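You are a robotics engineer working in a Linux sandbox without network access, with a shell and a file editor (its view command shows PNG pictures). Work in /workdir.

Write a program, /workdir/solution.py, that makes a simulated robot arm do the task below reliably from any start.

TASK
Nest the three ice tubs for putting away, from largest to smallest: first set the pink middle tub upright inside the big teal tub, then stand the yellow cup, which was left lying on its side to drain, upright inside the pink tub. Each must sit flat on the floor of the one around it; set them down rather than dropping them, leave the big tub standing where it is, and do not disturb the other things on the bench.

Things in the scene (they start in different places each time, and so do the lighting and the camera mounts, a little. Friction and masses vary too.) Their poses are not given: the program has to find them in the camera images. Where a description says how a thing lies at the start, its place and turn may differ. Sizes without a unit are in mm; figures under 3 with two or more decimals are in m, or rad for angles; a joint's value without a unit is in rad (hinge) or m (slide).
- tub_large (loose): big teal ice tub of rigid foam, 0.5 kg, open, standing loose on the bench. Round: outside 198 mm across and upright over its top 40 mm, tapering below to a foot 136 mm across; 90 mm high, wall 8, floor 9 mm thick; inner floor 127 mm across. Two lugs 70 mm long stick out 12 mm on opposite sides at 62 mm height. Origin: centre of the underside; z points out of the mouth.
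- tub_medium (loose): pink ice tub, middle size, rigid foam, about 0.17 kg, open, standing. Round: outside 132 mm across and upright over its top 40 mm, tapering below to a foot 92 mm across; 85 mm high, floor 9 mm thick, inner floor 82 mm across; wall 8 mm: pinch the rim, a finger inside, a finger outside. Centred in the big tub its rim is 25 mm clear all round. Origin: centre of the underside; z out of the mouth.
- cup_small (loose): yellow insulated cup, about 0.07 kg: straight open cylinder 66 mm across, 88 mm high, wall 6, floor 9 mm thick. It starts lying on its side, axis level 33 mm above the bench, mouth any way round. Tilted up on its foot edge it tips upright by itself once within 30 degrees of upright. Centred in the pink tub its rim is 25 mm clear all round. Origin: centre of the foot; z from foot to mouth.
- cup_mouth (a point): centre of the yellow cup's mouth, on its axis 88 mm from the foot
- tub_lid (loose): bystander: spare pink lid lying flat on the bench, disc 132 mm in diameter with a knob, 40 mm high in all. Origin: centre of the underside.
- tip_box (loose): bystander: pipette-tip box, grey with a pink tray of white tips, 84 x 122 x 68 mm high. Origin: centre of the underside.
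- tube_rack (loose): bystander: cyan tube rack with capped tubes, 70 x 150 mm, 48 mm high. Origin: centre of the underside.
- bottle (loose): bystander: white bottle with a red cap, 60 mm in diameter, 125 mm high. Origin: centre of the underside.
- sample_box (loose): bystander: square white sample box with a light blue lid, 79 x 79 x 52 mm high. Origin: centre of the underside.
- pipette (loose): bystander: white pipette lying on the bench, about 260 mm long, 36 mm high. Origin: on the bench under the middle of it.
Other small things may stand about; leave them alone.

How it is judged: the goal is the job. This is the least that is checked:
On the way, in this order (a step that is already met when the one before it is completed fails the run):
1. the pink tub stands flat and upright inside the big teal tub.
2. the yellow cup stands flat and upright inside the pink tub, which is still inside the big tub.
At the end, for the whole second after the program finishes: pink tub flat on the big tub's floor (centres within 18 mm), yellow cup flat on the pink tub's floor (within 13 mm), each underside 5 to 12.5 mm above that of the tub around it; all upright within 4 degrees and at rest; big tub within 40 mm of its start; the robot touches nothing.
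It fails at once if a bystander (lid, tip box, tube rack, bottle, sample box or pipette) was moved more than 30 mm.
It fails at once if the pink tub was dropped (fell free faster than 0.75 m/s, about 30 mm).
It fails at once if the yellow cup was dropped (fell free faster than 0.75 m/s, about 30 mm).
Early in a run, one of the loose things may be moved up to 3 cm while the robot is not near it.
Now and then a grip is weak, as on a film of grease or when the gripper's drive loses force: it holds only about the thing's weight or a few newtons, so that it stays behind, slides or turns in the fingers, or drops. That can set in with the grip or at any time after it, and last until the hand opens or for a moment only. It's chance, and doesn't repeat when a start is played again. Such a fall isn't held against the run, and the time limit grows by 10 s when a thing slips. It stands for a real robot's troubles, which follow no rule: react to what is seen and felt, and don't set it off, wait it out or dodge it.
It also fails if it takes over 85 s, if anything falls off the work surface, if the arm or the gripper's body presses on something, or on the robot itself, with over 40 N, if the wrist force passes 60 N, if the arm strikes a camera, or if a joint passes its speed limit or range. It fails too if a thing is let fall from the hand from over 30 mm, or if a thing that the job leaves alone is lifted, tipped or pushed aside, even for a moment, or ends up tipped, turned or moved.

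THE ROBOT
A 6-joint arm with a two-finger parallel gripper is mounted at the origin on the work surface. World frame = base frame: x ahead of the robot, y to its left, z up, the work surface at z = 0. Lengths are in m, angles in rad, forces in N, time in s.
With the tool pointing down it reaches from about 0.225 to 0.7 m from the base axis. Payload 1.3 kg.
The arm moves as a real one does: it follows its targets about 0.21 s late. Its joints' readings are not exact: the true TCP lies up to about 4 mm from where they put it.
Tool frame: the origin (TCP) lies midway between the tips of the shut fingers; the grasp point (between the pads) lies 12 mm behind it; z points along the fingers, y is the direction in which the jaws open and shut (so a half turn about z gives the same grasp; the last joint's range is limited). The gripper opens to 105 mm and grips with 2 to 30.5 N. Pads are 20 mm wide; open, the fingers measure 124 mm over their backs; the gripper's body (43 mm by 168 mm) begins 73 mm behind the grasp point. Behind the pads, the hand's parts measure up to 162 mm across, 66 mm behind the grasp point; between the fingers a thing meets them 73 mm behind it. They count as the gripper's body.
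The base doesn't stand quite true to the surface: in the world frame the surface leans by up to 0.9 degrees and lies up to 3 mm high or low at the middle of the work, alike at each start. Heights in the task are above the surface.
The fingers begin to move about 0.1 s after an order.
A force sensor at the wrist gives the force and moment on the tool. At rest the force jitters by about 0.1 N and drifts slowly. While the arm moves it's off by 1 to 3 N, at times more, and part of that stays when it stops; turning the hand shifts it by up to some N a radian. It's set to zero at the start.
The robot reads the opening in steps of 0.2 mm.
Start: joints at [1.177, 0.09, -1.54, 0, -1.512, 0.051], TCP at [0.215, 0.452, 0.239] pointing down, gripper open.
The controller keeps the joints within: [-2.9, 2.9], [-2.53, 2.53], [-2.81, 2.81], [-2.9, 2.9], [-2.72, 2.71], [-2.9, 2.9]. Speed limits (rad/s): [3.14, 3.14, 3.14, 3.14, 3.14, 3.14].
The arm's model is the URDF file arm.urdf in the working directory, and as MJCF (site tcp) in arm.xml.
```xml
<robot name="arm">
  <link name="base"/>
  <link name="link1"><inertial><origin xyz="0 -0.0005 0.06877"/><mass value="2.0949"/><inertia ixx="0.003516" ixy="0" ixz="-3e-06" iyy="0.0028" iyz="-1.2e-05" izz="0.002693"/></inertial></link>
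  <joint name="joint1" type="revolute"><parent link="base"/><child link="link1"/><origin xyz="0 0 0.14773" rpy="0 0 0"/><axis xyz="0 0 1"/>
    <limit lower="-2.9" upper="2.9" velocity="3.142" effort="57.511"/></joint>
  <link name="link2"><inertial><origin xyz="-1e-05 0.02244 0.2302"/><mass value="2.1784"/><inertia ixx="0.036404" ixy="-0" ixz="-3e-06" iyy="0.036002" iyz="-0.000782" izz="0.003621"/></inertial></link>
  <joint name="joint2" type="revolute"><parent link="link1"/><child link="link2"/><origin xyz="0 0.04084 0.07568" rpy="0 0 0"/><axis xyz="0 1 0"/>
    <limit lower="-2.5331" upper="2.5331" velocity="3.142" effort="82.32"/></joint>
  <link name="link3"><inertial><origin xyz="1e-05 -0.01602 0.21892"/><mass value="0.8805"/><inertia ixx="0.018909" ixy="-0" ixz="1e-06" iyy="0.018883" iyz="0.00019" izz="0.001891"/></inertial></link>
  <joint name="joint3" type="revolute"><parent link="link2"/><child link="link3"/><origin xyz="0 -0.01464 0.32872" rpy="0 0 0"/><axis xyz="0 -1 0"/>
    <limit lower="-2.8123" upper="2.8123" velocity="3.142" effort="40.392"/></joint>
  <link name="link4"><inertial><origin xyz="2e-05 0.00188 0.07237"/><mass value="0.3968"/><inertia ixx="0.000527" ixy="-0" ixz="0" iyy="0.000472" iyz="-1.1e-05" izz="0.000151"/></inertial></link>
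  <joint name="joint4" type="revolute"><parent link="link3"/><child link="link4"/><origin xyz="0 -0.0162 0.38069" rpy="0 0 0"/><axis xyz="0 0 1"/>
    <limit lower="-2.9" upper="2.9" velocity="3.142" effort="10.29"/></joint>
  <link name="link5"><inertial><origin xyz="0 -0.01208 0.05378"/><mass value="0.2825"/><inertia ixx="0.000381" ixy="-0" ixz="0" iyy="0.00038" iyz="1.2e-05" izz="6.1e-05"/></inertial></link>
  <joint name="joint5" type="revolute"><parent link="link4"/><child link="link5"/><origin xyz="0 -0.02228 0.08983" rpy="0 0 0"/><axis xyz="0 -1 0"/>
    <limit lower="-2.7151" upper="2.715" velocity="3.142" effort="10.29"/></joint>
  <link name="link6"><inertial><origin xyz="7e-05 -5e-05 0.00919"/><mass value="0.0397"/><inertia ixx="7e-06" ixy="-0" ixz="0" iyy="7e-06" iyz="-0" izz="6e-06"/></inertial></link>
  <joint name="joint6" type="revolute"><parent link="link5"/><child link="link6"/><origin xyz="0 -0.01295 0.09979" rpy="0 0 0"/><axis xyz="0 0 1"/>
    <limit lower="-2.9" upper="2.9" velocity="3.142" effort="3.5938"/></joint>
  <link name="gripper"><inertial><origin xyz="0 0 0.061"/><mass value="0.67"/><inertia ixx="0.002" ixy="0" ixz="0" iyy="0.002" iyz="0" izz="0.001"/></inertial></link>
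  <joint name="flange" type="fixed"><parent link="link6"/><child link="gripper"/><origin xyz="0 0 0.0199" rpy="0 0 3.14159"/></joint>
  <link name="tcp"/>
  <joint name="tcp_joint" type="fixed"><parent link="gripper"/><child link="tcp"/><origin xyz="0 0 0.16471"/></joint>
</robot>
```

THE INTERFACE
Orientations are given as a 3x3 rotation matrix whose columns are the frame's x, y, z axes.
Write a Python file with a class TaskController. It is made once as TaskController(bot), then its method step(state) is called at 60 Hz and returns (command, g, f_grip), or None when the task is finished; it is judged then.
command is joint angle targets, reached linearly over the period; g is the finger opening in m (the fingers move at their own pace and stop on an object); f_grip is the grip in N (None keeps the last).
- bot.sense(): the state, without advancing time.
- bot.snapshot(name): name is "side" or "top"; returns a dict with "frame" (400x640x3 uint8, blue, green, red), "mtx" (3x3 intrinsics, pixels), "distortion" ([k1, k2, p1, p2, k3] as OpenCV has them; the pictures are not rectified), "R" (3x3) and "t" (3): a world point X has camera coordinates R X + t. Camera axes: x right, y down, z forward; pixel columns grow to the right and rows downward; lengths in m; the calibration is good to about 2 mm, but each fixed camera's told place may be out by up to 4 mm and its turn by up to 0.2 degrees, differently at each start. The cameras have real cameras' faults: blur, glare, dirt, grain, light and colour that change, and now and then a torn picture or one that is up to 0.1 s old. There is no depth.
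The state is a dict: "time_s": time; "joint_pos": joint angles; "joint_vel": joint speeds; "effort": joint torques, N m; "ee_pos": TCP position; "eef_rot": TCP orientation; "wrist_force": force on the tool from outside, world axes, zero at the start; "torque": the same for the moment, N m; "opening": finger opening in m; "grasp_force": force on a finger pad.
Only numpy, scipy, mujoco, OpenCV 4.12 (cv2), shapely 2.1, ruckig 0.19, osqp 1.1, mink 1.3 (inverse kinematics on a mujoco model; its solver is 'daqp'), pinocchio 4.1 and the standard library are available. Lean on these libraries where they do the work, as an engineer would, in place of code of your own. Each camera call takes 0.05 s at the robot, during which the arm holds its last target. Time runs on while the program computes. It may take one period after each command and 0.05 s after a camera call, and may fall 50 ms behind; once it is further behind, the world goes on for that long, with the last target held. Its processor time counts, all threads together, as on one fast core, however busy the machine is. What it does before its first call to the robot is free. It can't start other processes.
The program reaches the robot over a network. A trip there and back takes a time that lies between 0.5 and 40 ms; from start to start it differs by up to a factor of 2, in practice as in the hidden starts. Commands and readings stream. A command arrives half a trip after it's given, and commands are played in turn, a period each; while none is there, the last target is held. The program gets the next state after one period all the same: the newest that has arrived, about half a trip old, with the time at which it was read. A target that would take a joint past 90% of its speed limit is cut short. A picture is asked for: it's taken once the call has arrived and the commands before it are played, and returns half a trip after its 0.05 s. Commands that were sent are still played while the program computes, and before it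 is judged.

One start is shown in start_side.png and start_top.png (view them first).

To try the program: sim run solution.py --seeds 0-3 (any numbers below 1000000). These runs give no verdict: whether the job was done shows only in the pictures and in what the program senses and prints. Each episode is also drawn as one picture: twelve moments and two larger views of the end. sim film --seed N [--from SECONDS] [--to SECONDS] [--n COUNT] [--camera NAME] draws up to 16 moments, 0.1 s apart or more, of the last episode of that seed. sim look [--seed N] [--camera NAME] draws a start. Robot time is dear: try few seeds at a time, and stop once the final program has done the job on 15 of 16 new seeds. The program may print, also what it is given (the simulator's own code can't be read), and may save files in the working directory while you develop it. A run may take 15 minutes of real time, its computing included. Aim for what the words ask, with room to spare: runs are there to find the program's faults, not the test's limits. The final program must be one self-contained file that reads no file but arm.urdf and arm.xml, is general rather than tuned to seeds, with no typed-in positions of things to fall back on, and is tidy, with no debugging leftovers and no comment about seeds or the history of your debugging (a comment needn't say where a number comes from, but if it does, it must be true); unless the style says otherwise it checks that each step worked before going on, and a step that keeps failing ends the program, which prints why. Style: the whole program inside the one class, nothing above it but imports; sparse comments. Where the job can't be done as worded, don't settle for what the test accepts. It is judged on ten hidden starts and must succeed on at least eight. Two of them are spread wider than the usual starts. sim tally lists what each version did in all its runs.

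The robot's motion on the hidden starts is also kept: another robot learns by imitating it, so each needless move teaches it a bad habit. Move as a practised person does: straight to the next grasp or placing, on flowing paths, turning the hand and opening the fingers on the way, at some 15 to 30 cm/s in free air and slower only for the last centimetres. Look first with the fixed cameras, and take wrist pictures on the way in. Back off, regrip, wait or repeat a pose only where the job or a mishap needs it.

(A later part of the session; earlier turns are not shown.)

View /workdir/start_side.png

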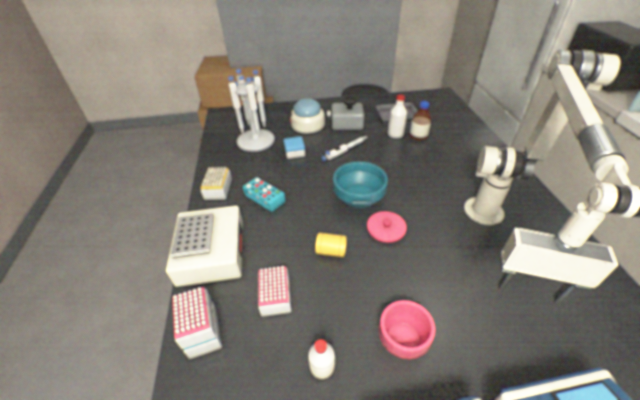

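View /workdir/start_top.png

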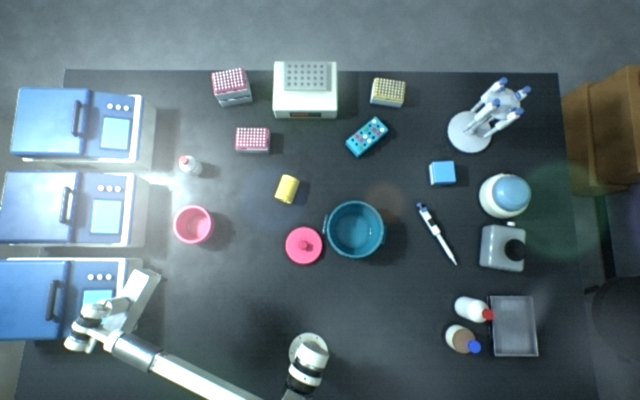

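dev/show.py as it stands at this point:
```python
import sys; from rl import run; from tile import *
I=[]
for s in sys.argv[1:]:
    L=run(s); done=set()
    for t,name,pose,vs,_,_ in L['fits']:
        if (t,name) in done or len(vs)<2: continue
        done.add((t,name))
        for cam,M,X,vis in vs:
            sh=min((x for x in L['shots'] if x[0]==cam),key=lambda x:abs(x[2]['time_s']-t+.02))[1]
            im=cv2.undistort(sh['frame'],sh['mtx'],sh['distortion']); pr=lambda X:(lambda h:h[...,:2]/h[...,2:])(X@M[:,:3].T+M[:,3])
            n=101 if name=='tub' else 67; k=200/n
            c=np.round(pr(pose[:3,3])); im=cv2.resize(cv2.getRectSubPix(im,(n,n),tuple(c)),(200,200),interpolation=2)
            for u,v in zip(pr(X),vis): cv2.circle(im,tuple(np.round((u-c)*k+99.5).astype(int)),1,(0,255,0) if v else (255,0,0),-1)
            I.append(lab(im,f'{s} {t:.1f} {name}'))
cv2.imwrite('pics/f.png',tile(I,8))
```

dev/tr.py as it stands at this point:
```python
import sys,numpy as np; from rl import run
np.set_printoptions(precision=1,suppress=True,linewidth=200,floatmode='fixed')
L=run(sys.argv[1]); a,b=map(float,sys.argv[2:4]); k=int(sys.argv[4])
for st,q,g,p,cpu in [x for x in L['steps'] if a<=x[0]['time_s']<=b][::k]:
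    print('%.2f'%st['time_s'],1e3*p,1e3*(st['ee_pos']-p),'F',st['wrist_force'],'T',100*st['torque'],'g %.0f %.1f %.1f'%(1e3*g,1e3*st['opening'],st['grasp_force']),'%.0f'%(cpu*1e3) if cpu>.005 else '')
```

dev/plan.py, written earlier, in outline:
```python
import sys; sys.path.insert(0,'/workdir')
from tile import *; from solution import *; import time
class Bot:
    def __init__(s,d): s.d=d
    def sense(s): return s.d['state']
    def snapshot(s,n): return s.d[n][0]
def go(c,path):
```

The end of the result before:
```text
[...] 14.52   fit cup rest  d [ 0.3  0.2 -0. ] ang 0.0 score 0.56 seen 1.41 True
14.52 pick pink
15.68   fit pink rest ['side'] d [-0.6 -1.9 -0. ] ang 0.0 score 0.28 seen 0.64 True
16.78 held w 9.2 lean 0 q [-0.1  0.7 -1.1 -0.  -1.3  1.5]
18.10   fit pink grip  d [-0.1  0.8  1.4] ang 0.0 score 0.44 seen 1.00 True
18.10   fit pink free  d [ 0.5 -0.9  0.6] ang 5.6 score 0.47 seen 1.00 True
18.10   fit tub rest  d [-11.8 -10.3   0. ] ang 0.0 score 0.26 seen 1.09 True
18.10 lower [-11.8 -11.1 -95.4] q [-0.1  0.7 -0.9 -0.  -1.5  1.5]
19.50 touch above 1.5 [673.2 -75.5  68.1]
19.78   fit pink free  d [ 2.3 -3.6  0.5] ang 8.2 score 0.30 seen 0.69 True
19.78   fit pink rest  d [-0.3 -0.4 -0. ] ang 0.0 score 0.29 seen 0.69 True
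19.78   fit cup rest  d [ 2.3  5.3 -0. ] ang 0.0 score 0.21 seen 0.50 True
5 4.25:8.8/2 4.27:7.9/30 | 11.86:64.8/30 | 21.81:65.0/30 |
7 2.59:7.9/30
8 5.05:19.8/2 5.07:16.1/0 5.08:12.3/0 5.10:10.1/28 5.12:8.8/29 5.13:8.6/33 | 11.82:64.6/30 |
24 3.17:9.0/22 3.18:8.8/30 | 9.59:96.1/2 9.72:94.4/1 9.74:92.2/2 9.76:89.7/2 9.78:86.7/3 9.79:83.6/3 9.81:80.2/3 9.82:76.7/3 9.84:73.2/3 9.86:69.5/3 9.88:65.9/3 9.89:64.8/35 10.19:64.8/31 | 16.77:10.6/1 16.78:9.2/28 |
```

```bash
cd /workdir; python dev/show.py 5 7; cp pics/f.png pics/g.png; python dev/show.py 8 24; python dev/tr.py 24 8.7 10.8 4; python dev/tr.py 7 2.4 6.4 12; sim film --seed 24 --from 8.8 --to 11 --n 8 --camera side
```

View /workdir/pics/g.png

View /workdir/pics/f.png

View /workdir/pics/film_46_24.png

```text
8.71 [ 498.5 -173.7  103.2] [43.0 30.5 23.6] F [2.1 1.0 0.2] T [14.6 -1.8 -8.1] g 96 96.1 0.0 
8.78 [ 493.0 -178.0   89.3] [35.1 24.4 32.5] F [ 2.7  0.9 -0.1] T [15.5 -0.3 -8.0] g 96 96.1 0.0 
8.91 [ 490.5 -179.9   73.5] [16.9 10.7 31.8] F [ 1.9  0.9 -0.8] T [18.0  1.1 -9.0] g 96 96.1 0.0 
8.97 [ 489.7 -180.6   59.4] [11.5  6.9 37.4] F [ 1.7  1.3 -0.2] T [18.4  1.3 -8.2] g 96 96.1 0.0 
9.04 [ 489.4 -180.8   47.0] [ 8.4  4.2 41.1] F [ 2.2  1.1 -0.6] T [19.9  1.9 -8.1] g 96 96.1 0.0 
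9.11 [ 489.3 -180.9   37.3] [ 6.9  2.1 42.3] F [ 2.5  1.4 -0.0] T [18.7 -0.6 -7.2] g 96 96.1 0.0 
9.18 [ 489.3 -180.9   30.7] [ 5.7  0.9 38.4] F [ 2.4  1.3 -0.3] T [19.5 -1.5 -6.2] g 96 96.1 0.0 
9.24 [ 489.3 -180.9   26.7] [ 4.6  0.2 31.5] F [ 3.0  1.0 -0.5] T [19.7 -0.7 -6.8] g 96 96.1 0.0 
9.31 [ 489.3 -180.9   24.6] [ 3.9 -0.2 24.2] F [ 2.6  1.0 -0.8] T [20.3 -1.4 -6.5] g 96 96.1 0.0 
9.38 [ 489.3 -180.9   24.0] [ 3.1 -0.2 16.7] F [2.7 1.2 0.1] T [21.0 -0.3 -6.2] g 96 96.1 0.0 
9.44 [ 489.3 -180.9   24.0] [ 2.1 -0.2 10.5] F [ 2.5  0.6 -0.0] T [21.5 -0.6 -7.1] g 96 96.1 0.0 
9.51 [ 489.3 -180.9   24.0] [ 1.4 -0.1  6.3] F [ 2.6  0.6 -0.1] T [20.4 -0.7 -7.3] g 96 96.1 0.0 
9.57 [ 489.3 -180.9   24.0] [ 1.0 -0.1  3.9] F [ 2.7  0.5 -0.2] T [20.1 -0.6 -6.4] g 96 96.1 0.0 
9.64 [ 489.3 -180.9   24.0] [ 1.5 -0.3  3.4] F [1.0 0.4 4.8] T [ 13.1 -18.4  -9.2] g 0 96.1 2.4 
9.71 [ 489.3 -180.9   24.0] [ 2.0 -0.4  3.4] F [2.4 0.4 4.6] T [ 15.2 -35.6  -5.8] g 0 95.7 2.3 
9.78 [ 489.3 -180.9   24.0] [ 2.9 -0.2  3.2] F [5.3 2.0 4.9] T [ 28.0 -64.4   7.7] g 0 86.7 2.6 
9.84 [ 489.3 -180.9   24.0] [ 2.9 -0.3  3.2] F [4.9 1.9 6.1] T [ 22.6 -64.6   4.6] g 0 73.2 3.2 
9.91 [ 489.3 -180.9   24.0] [ 2.9 -0.5  3.2] F [2.2 0.9 8.1] T [ 11.4 -48.3  -4.8] g 0 64.8 35.2 
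9.97 [ 489.3 -180.9   25.1] [ 2.9 -0.5  2.1] F [1.7 1.2 8.2] T [ 14.0 -44.4  -6.7] g 0 64.8 34.7 
10.04 [ 489.3 -180.9   29.3] [ 2.9 -0.4 -2.2] F [1.8 1.2 8.4] T [ 13.9 -44.3  -6.6] g 0 64.8 34.7 
10.11 [ 489.3 -180.9   37.8] [  2.8  -0.5 -10.6] F [3.1 1.3 7.6] T [ 16.7 -53.9  -3.3] g 0 64.8 33.9 
10.18 [ 489.4 -180.8   50.6] [  1.8  -0.6 -23.4] F [5.5 1.4 5.2] T [ 22.5 -67.8   1.9] g 0 64.8 31.8 
10.24 [ 489.8 -180.4   67.2] [ -2.4  -0.5 -38.9] F [ 1.6  1.0 -1.6] T [32.6  5.3 -8.1] g 0 64.8 29.9 
10.31 [ 491.1 -179.2   85.5] [ -6.7  -1.4 -52.2] F [ 1.7  1.4 -2.3] T [33.6  4.0 -8.4] g 0 64.8 29.9 
10.38 [ 494.3 -176.4  103.5] [-10.5  -3.9 -59.6] F [ 1.9  0.4 -2.2] T [31.8  1.9 -7.5] g 0 64.8 29.9 
10.44 [ 500.0 -171.4  118.5] [-15.0  -8.2 -60.2] F [ 2.0  0.5 -2.2] T [29.4  1.0 -7.8] g 0 64.8 29.9 
10.51 [ 507.5 -164.8  130.1] [-20.1 -13.2 -55.8] F [ 2.7 -0.7 -1.1] T [26.7  1.1 -7.1] g 0 64.8 29.9 
10.57 [ 516.0 -157.3  139.2] [-24.8 -17.9 -48.7] F [ 1.7 -0.2 -1.7] T [ 28.1   5.0 -10.6] g 0 64.8 29.9 
10.64 [ 525.0 -149.3  147.2] [-27.7 -21.8 -40.2] F [2.5 1.1 0.2] T [20.7 -2.4 -7.3] g 0 64.8 29.9 
10.71 [ 534.5 -140.9  154.6] [-30.2 -24.6 -34.4] F [ 2.2  0.8 -0.5] T [16.6 -3.7 -6.8] g 0 64.8 29.9 
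10.78 [ 544.1 -132.4  161.9] [-32.3 -26.2 -31.5] F [ 4.0  0.7 -1.2] T [12.2 -4.7 -7.5] g 0 64.8 29.9 
2.41 [435.1 360.9  54.4] [0.2 0.4 1.3] F [ 0.1  0.1 -0.1] T [-0.8 -0.2 -0.2] g 0 43.7 0.0 
2.61 [435.1 360.9  54.4] [0.3 0.4 0.5] F [ 1.0  1.7 -0.3] T [ 12.4 -13.4  -4.6] g 0 7.9 30.0 
2.81 [435.1 360.9  68.2] [  0.3   0.3 -13.3] F [0.5 0.5 0.3] T [  2.0 -12.1  -1.2] g 0 7.9 30.0 
3.01 [437.1 353.3 111.8] [ -5.8   3.7 -49.3] F [-0.3 -0.9 -3.5] T [-7.6 -9.4  0.7] g 0 7.9 30.0 
3.21 [448.4 311.2 134.6] [-11.9  38.6 -33.2] F [ 0.4 -0.1 -1.8] T [ 2.4 -8.4 -1.0] g 0 7.9 30.0 
3.41 [462.8 257.7 142.4] [-13.1  57.0 -12.4] F [-0.8  0.1 -0.7] T [-4.4 -9.4 -1.1] g 0 7.9 30.0 
3.61 [477.3 203.9 147.4] [-13.9  59.6  -7.0] F [-0.4 -0.0 -2.6] T [ -8.1 -10.0   0.1] g 0 7.9 30.0 
3.81 [491.8 150.1 151.8] [-14.0  60.0  -5.5] F [-0.2 -0.0 -1.3] T [-10.0  -9.1   0.2] g 0 7.9 30.0 
4.01 [506.3  96.3 156.3] [-14.1  60.0  -5.2] F [ 0.6 -0.4 -1.9] T [-10.5  -8.2  -0.7] g 0 7.9 30.0 
4.21 [520.7  42.4 160.8] [-16.4  59.4  -7.3] F [-0.5 -1.9 -2.9] T [-12.3  -5.8  -0.7] g 0 7.9 30.0 
4.41 [535.1 -11.4 165.2] [-16.0  59.8  -3.9] F [ 0.6 -1.6 -1.9] T [-11.4  -6.7   0.0] g 0 7.9 30.0 
4.61 [549.7 -65.3 169.7] [-16.2  60.0  -3.8] F [-0.7 -0.4 -2.1] T [-12.5  -5.5  -0.8] g 0 7.9 30.0 
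4.81 [ 564.1 -119.1  174.2] [-16.2  60.1  -3.5] F [-0.4 -0.3 -1.4] T [-13.6  -4.6  -0.5] g 0 7.9 30.0 
5.01 [ 578.6 -173.0  178.6] [-16.2  60.2  -3.3] F [-0.2 -0.7 -1.5] T [-13.8  -3.5  -0.7] g 0 7.9 30.0 
5.21 [ 593.0 -226.7  182.9] [-16.1  60.2  -2.8] F [ 0.5 -1.9 -2.3] T [-14.7  -3.2  -1.2] g 0 7.9 30.0 
5.41 [ 607.2 -279.6  186.2] [-15.7  59.4  -1.5] F [ 0.3 -1.8 -1.9] T [-14.9  -2.0  -1.5] g 0 7.9 30.0 
5.61 [ 618.6 -322.2  183.8] [-13.0  49.6   4.3] F [ 0.3 -1.8 -3.1] T [-17.9  -1.0  -1.7] g 0 7.9 30.0 
5.81 [ 621.5 -333.0  165.8] [-4.7 18.2 18.7] F [-0.4 -2.8 -1.3] T [-23.0  -2.9  -1.8] g 0 7.9 30.0 
6.01 [ 621.5 -333.0  161.8] [-2.2  3.4  7.1] F [-0.0 -1.9 -1.9] T [-18.7  -0.1  -1.5] g 0 7.9 30.0 
picture: /workdir/pics/part_0_24.png
```

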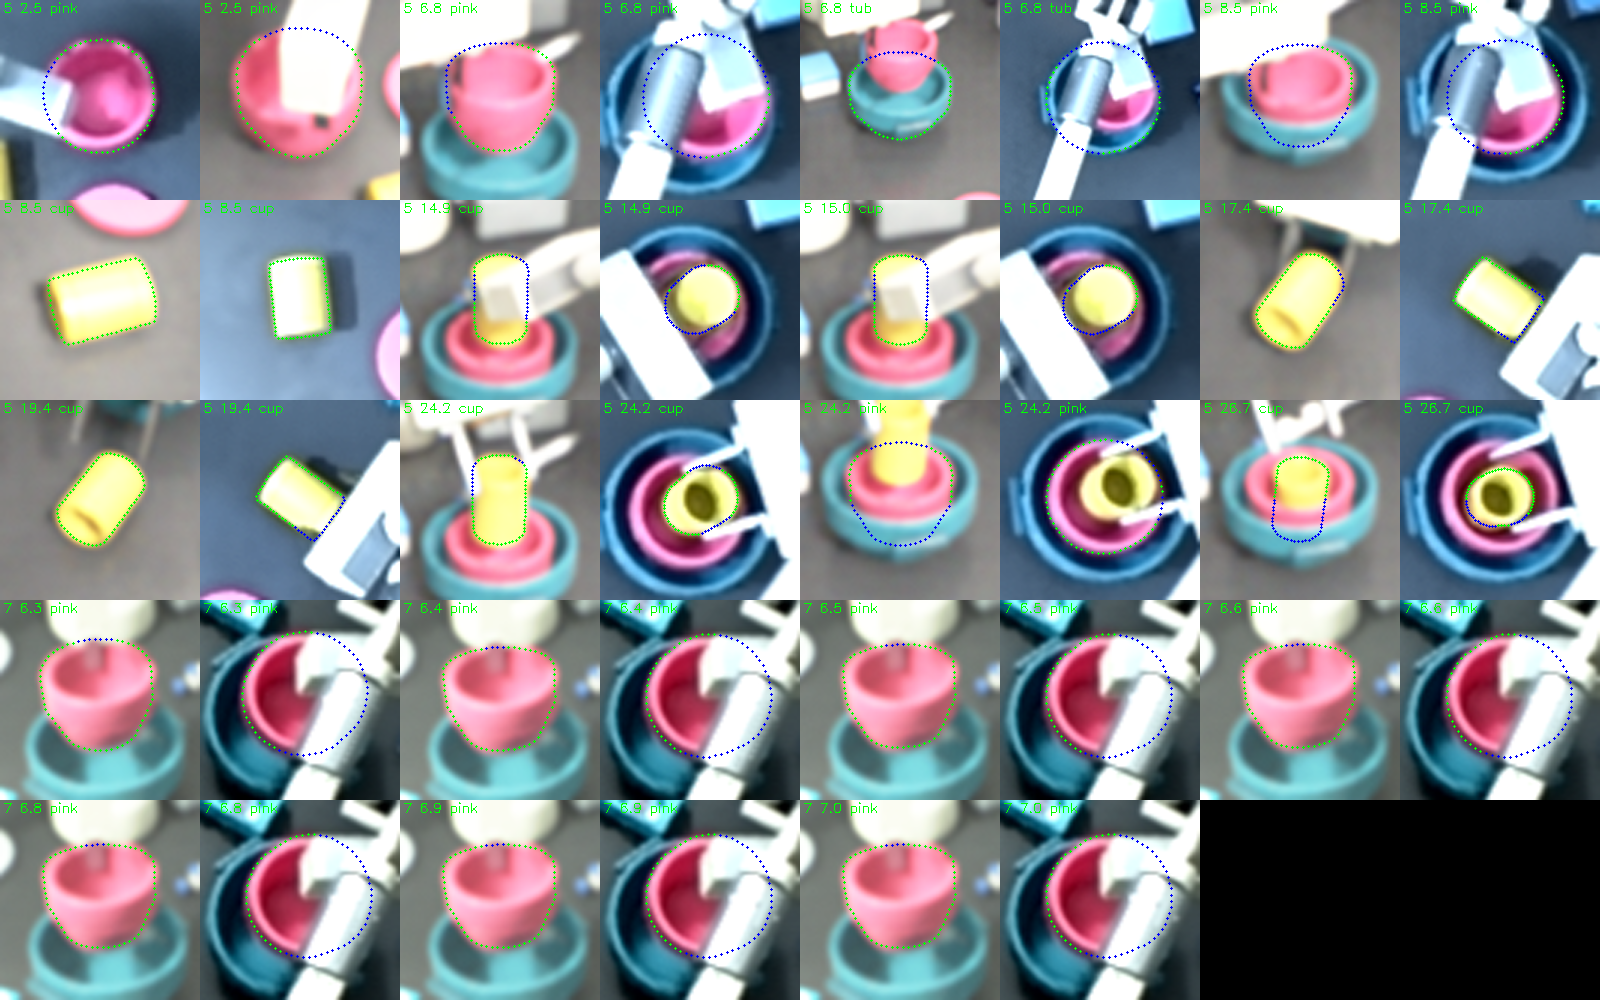

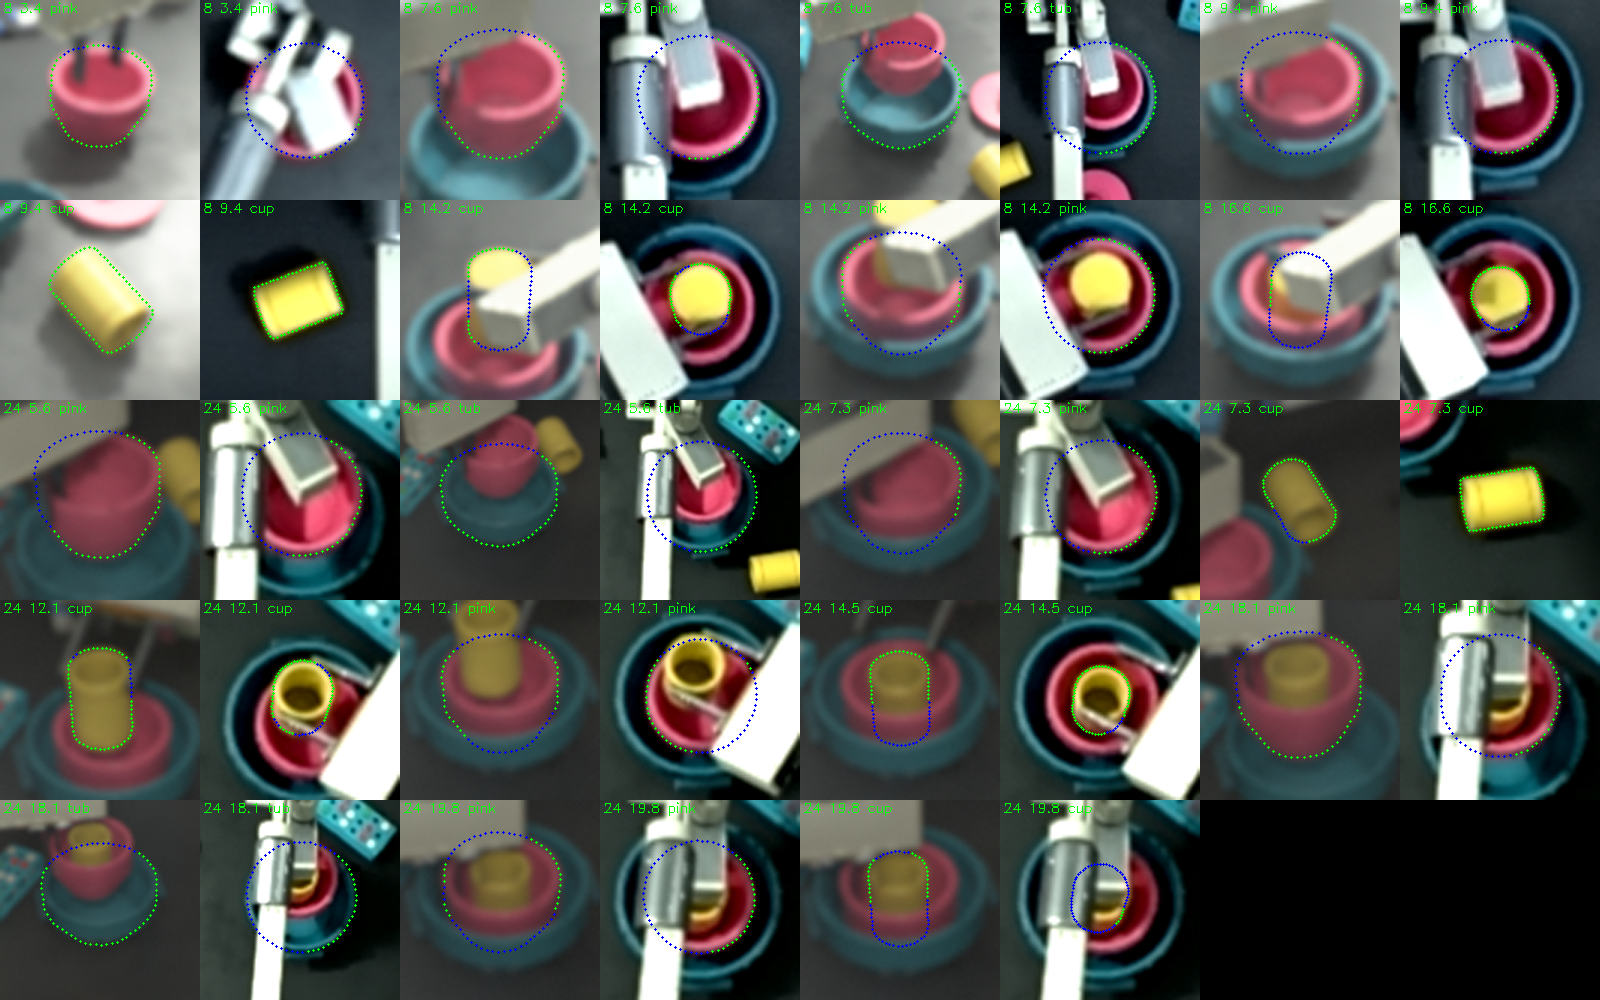

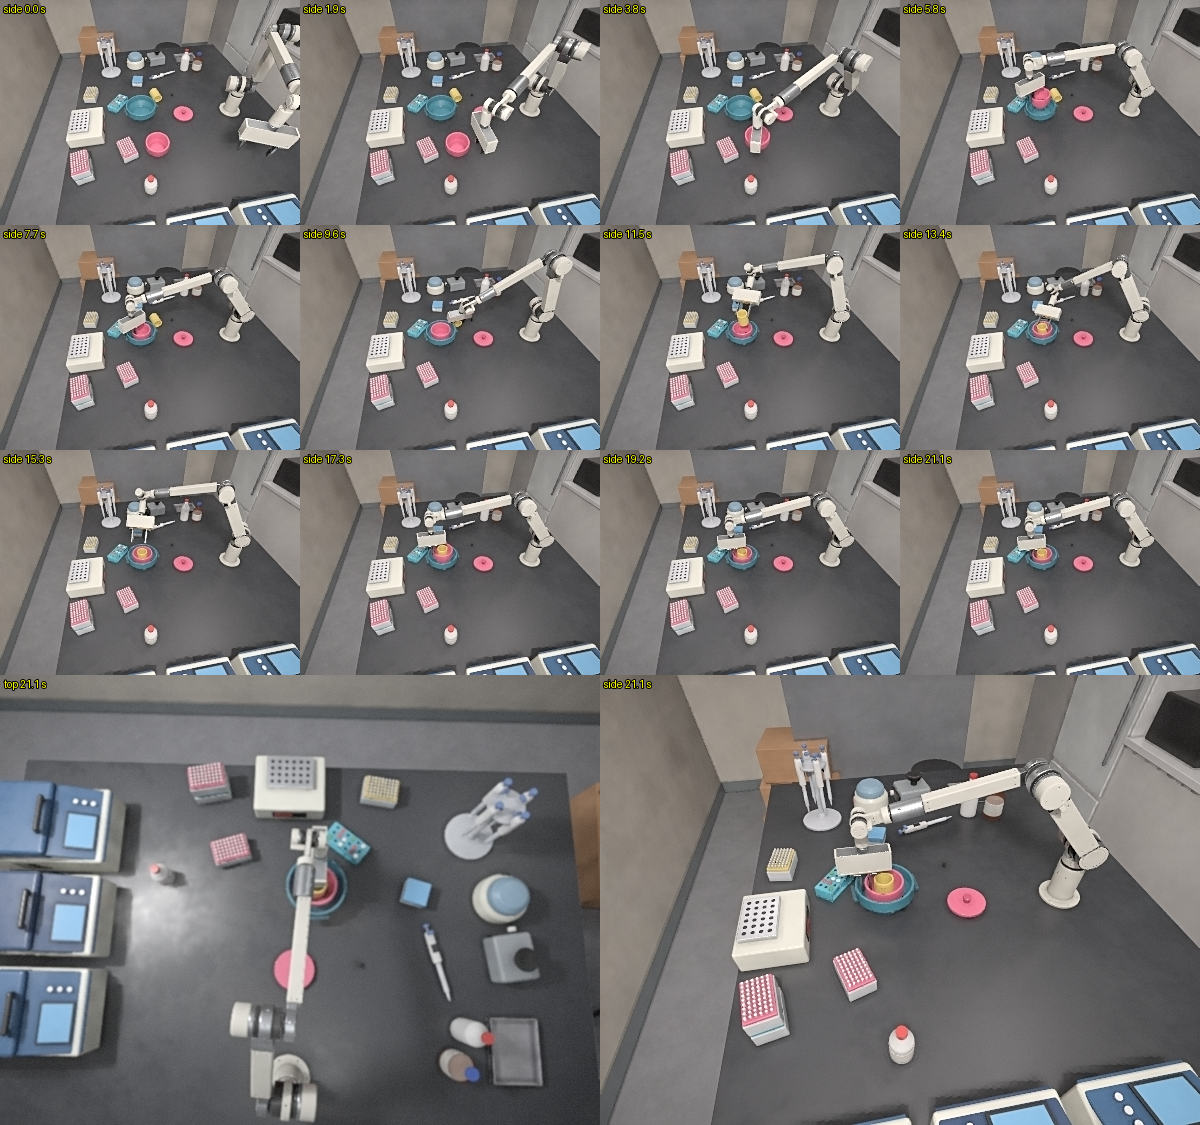

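```bash
cd /workdir; cat > dev/prof.py <<'E'
from plan import *
from scipy.optimize import minimize
C=[]
for s in range(0,40):
    c=TaskController(Bot(load(s))); c.survey(); C.append((c,c.look()))
O=TaskController.OUTSIDE
def ev(n,prof):
    old=O[n]; O[n]=prof; R=[]
    for c,v in C:
        f=c.fit(v,n,c.poses[n],c.FREE); g=c.fit(v,n,c.poses[n]); a=c.fit(v[:1],n,g.pose); b=c.fit(v[1:],n,g.pose)
        R.append([g.score*100,(f.score-g.score)*100,*np.degrees(f.pose[:2,2]),1e3*(f.pose-g.pose)[2,3],*(1e3*(a.pose-b.pose)[:2,3])])
    O[n]=old; R=np.array(R); print(n,prof,'\n   ',np.median(R,0),R.std(0))
ev('pink',O['pink'])
for p in ([(.046,0),(.066,.045),(.066,.081),(.063,.085)],[(.042,0),(.048,.005),(.066,.045),(.066,.081),(.063,.085)],[(.044,.002),(.065,.047),(.065,.081),(.062,.085)],[(.046,.004),(.066,.048),(.066,.081),(.063,.085)]): ev('pink',p)
ev('tub',O['tub'])
for p in ([(.068,0),(.099,.05),(.099,.086),(.096,.09)],[(.068,.004),(.099,.052),(.099,.086),(.096,.09)]): ev('tub',p)
ev('cup',O['cup']); ev('cup',[(.030,0),(.033,.003),(.033,.085),(.031,.088)]); ev('lid',O['lid'])
E
OMP_NUM_THREADS=1 python dev/prof.py
```

```text
pink [(0.046, 0), (0.066, 0.045), (0.066, 0.085)] 
    [73.81  3.85  0.52  1.98 -0.23 -0.03 -0.66] [19.29  5.78  3.23  4.26  4.81  4.42  3.95]
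pink [(0.046, 0), (0.066, 0.045), (0.066, 0.081), (0.063, 0.085)] 
    [71.58  4.44  1.19  1.97  2.14 -0.85 -2.22] [18.17  5.4   2.98  4.82  4.8   4.4   3.92]
pink [(0.042, 0), (0.048, 0.005), (0.066, 0.045), (0.066, 0.081), (0.063, 0.085)] 
    [73.72  4.    1.3   2.32  1.9  -0.71 -1.51] [17.87  4.9   2.89  4.3   4.56  4.36  3.87]
pink [(0.044, 0.002), (0.065, 0.047), (0.065, 0.081), (0.062, 0.085)] 
    [72.53  4.46  1.47  2.21  1.12 -0.51 -0.91] [17.66  5.7   2.92  4.8   4.55  4.38  3.99]
pink [(0.046, 0.004), (0.066, 0.048), (0.066, 0.081), (0.063, 0.085)] 
    [73.7   3.91  1.47  2.99  0.6  -0.43 -0.68] [18.18  5.78  2.76  4.54  4.74  4.37  3.91]
tub [(0.068, 0), (0.099, 0.05), (0.099, 0.09)] 
    [73.46  1.46  0.19 -0.45  1.49 -0.52 -0.75] [10.17  2.64  2.34  3.79  4.35  2.16  1.99]
tub [(0.068, 0), (0.099, 0.05), (0.099, 0.086), (0.096, 0.09)] 
    [72.38  2.79  0.29 -0.08  3.   -1.22 -2.59] [9.89 3.49 2.38 4.06 4.14 2.16 2.11]
tub [(0.068, 0.004), (0.099, 0.052), (0.099, 0.086), (0.096, 0.09)] 
    [71.85  2.05  0.65  1.12  1.67 -0.89 -0.96] [9.72 3.71 2.34 3.73 4.08 2.1  2.5 ]
cup [(0.033, 0), (0.033, 0.088)] 
    [ 84.78   1.43  -3.61 -17.34   0.19  -0.38   0.3 ] [ 6.8   4.01 36.95 43.21  2.9   2.14  2.5 ]
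cup [(0.03, 0), (0.033, 0.003), (0.033, 0.085), (0.031, 0.088)] 
    [ 83.19   1.82  -3.72 -17.47   0.24  -0.49   0.26] [ 6.01  3.84 36.99 43.15  3.03  2.14  2.62]
lid [(0.057, 0), (0.066, 0.01), (0.066, 0.02), (0.012, 0.04)] 
    [95.05  0.28  0.08  0.34 -0.37  0.79  0.74] [5.84 1.15 1.14 1.45 1.21 1.09 1.05]
```

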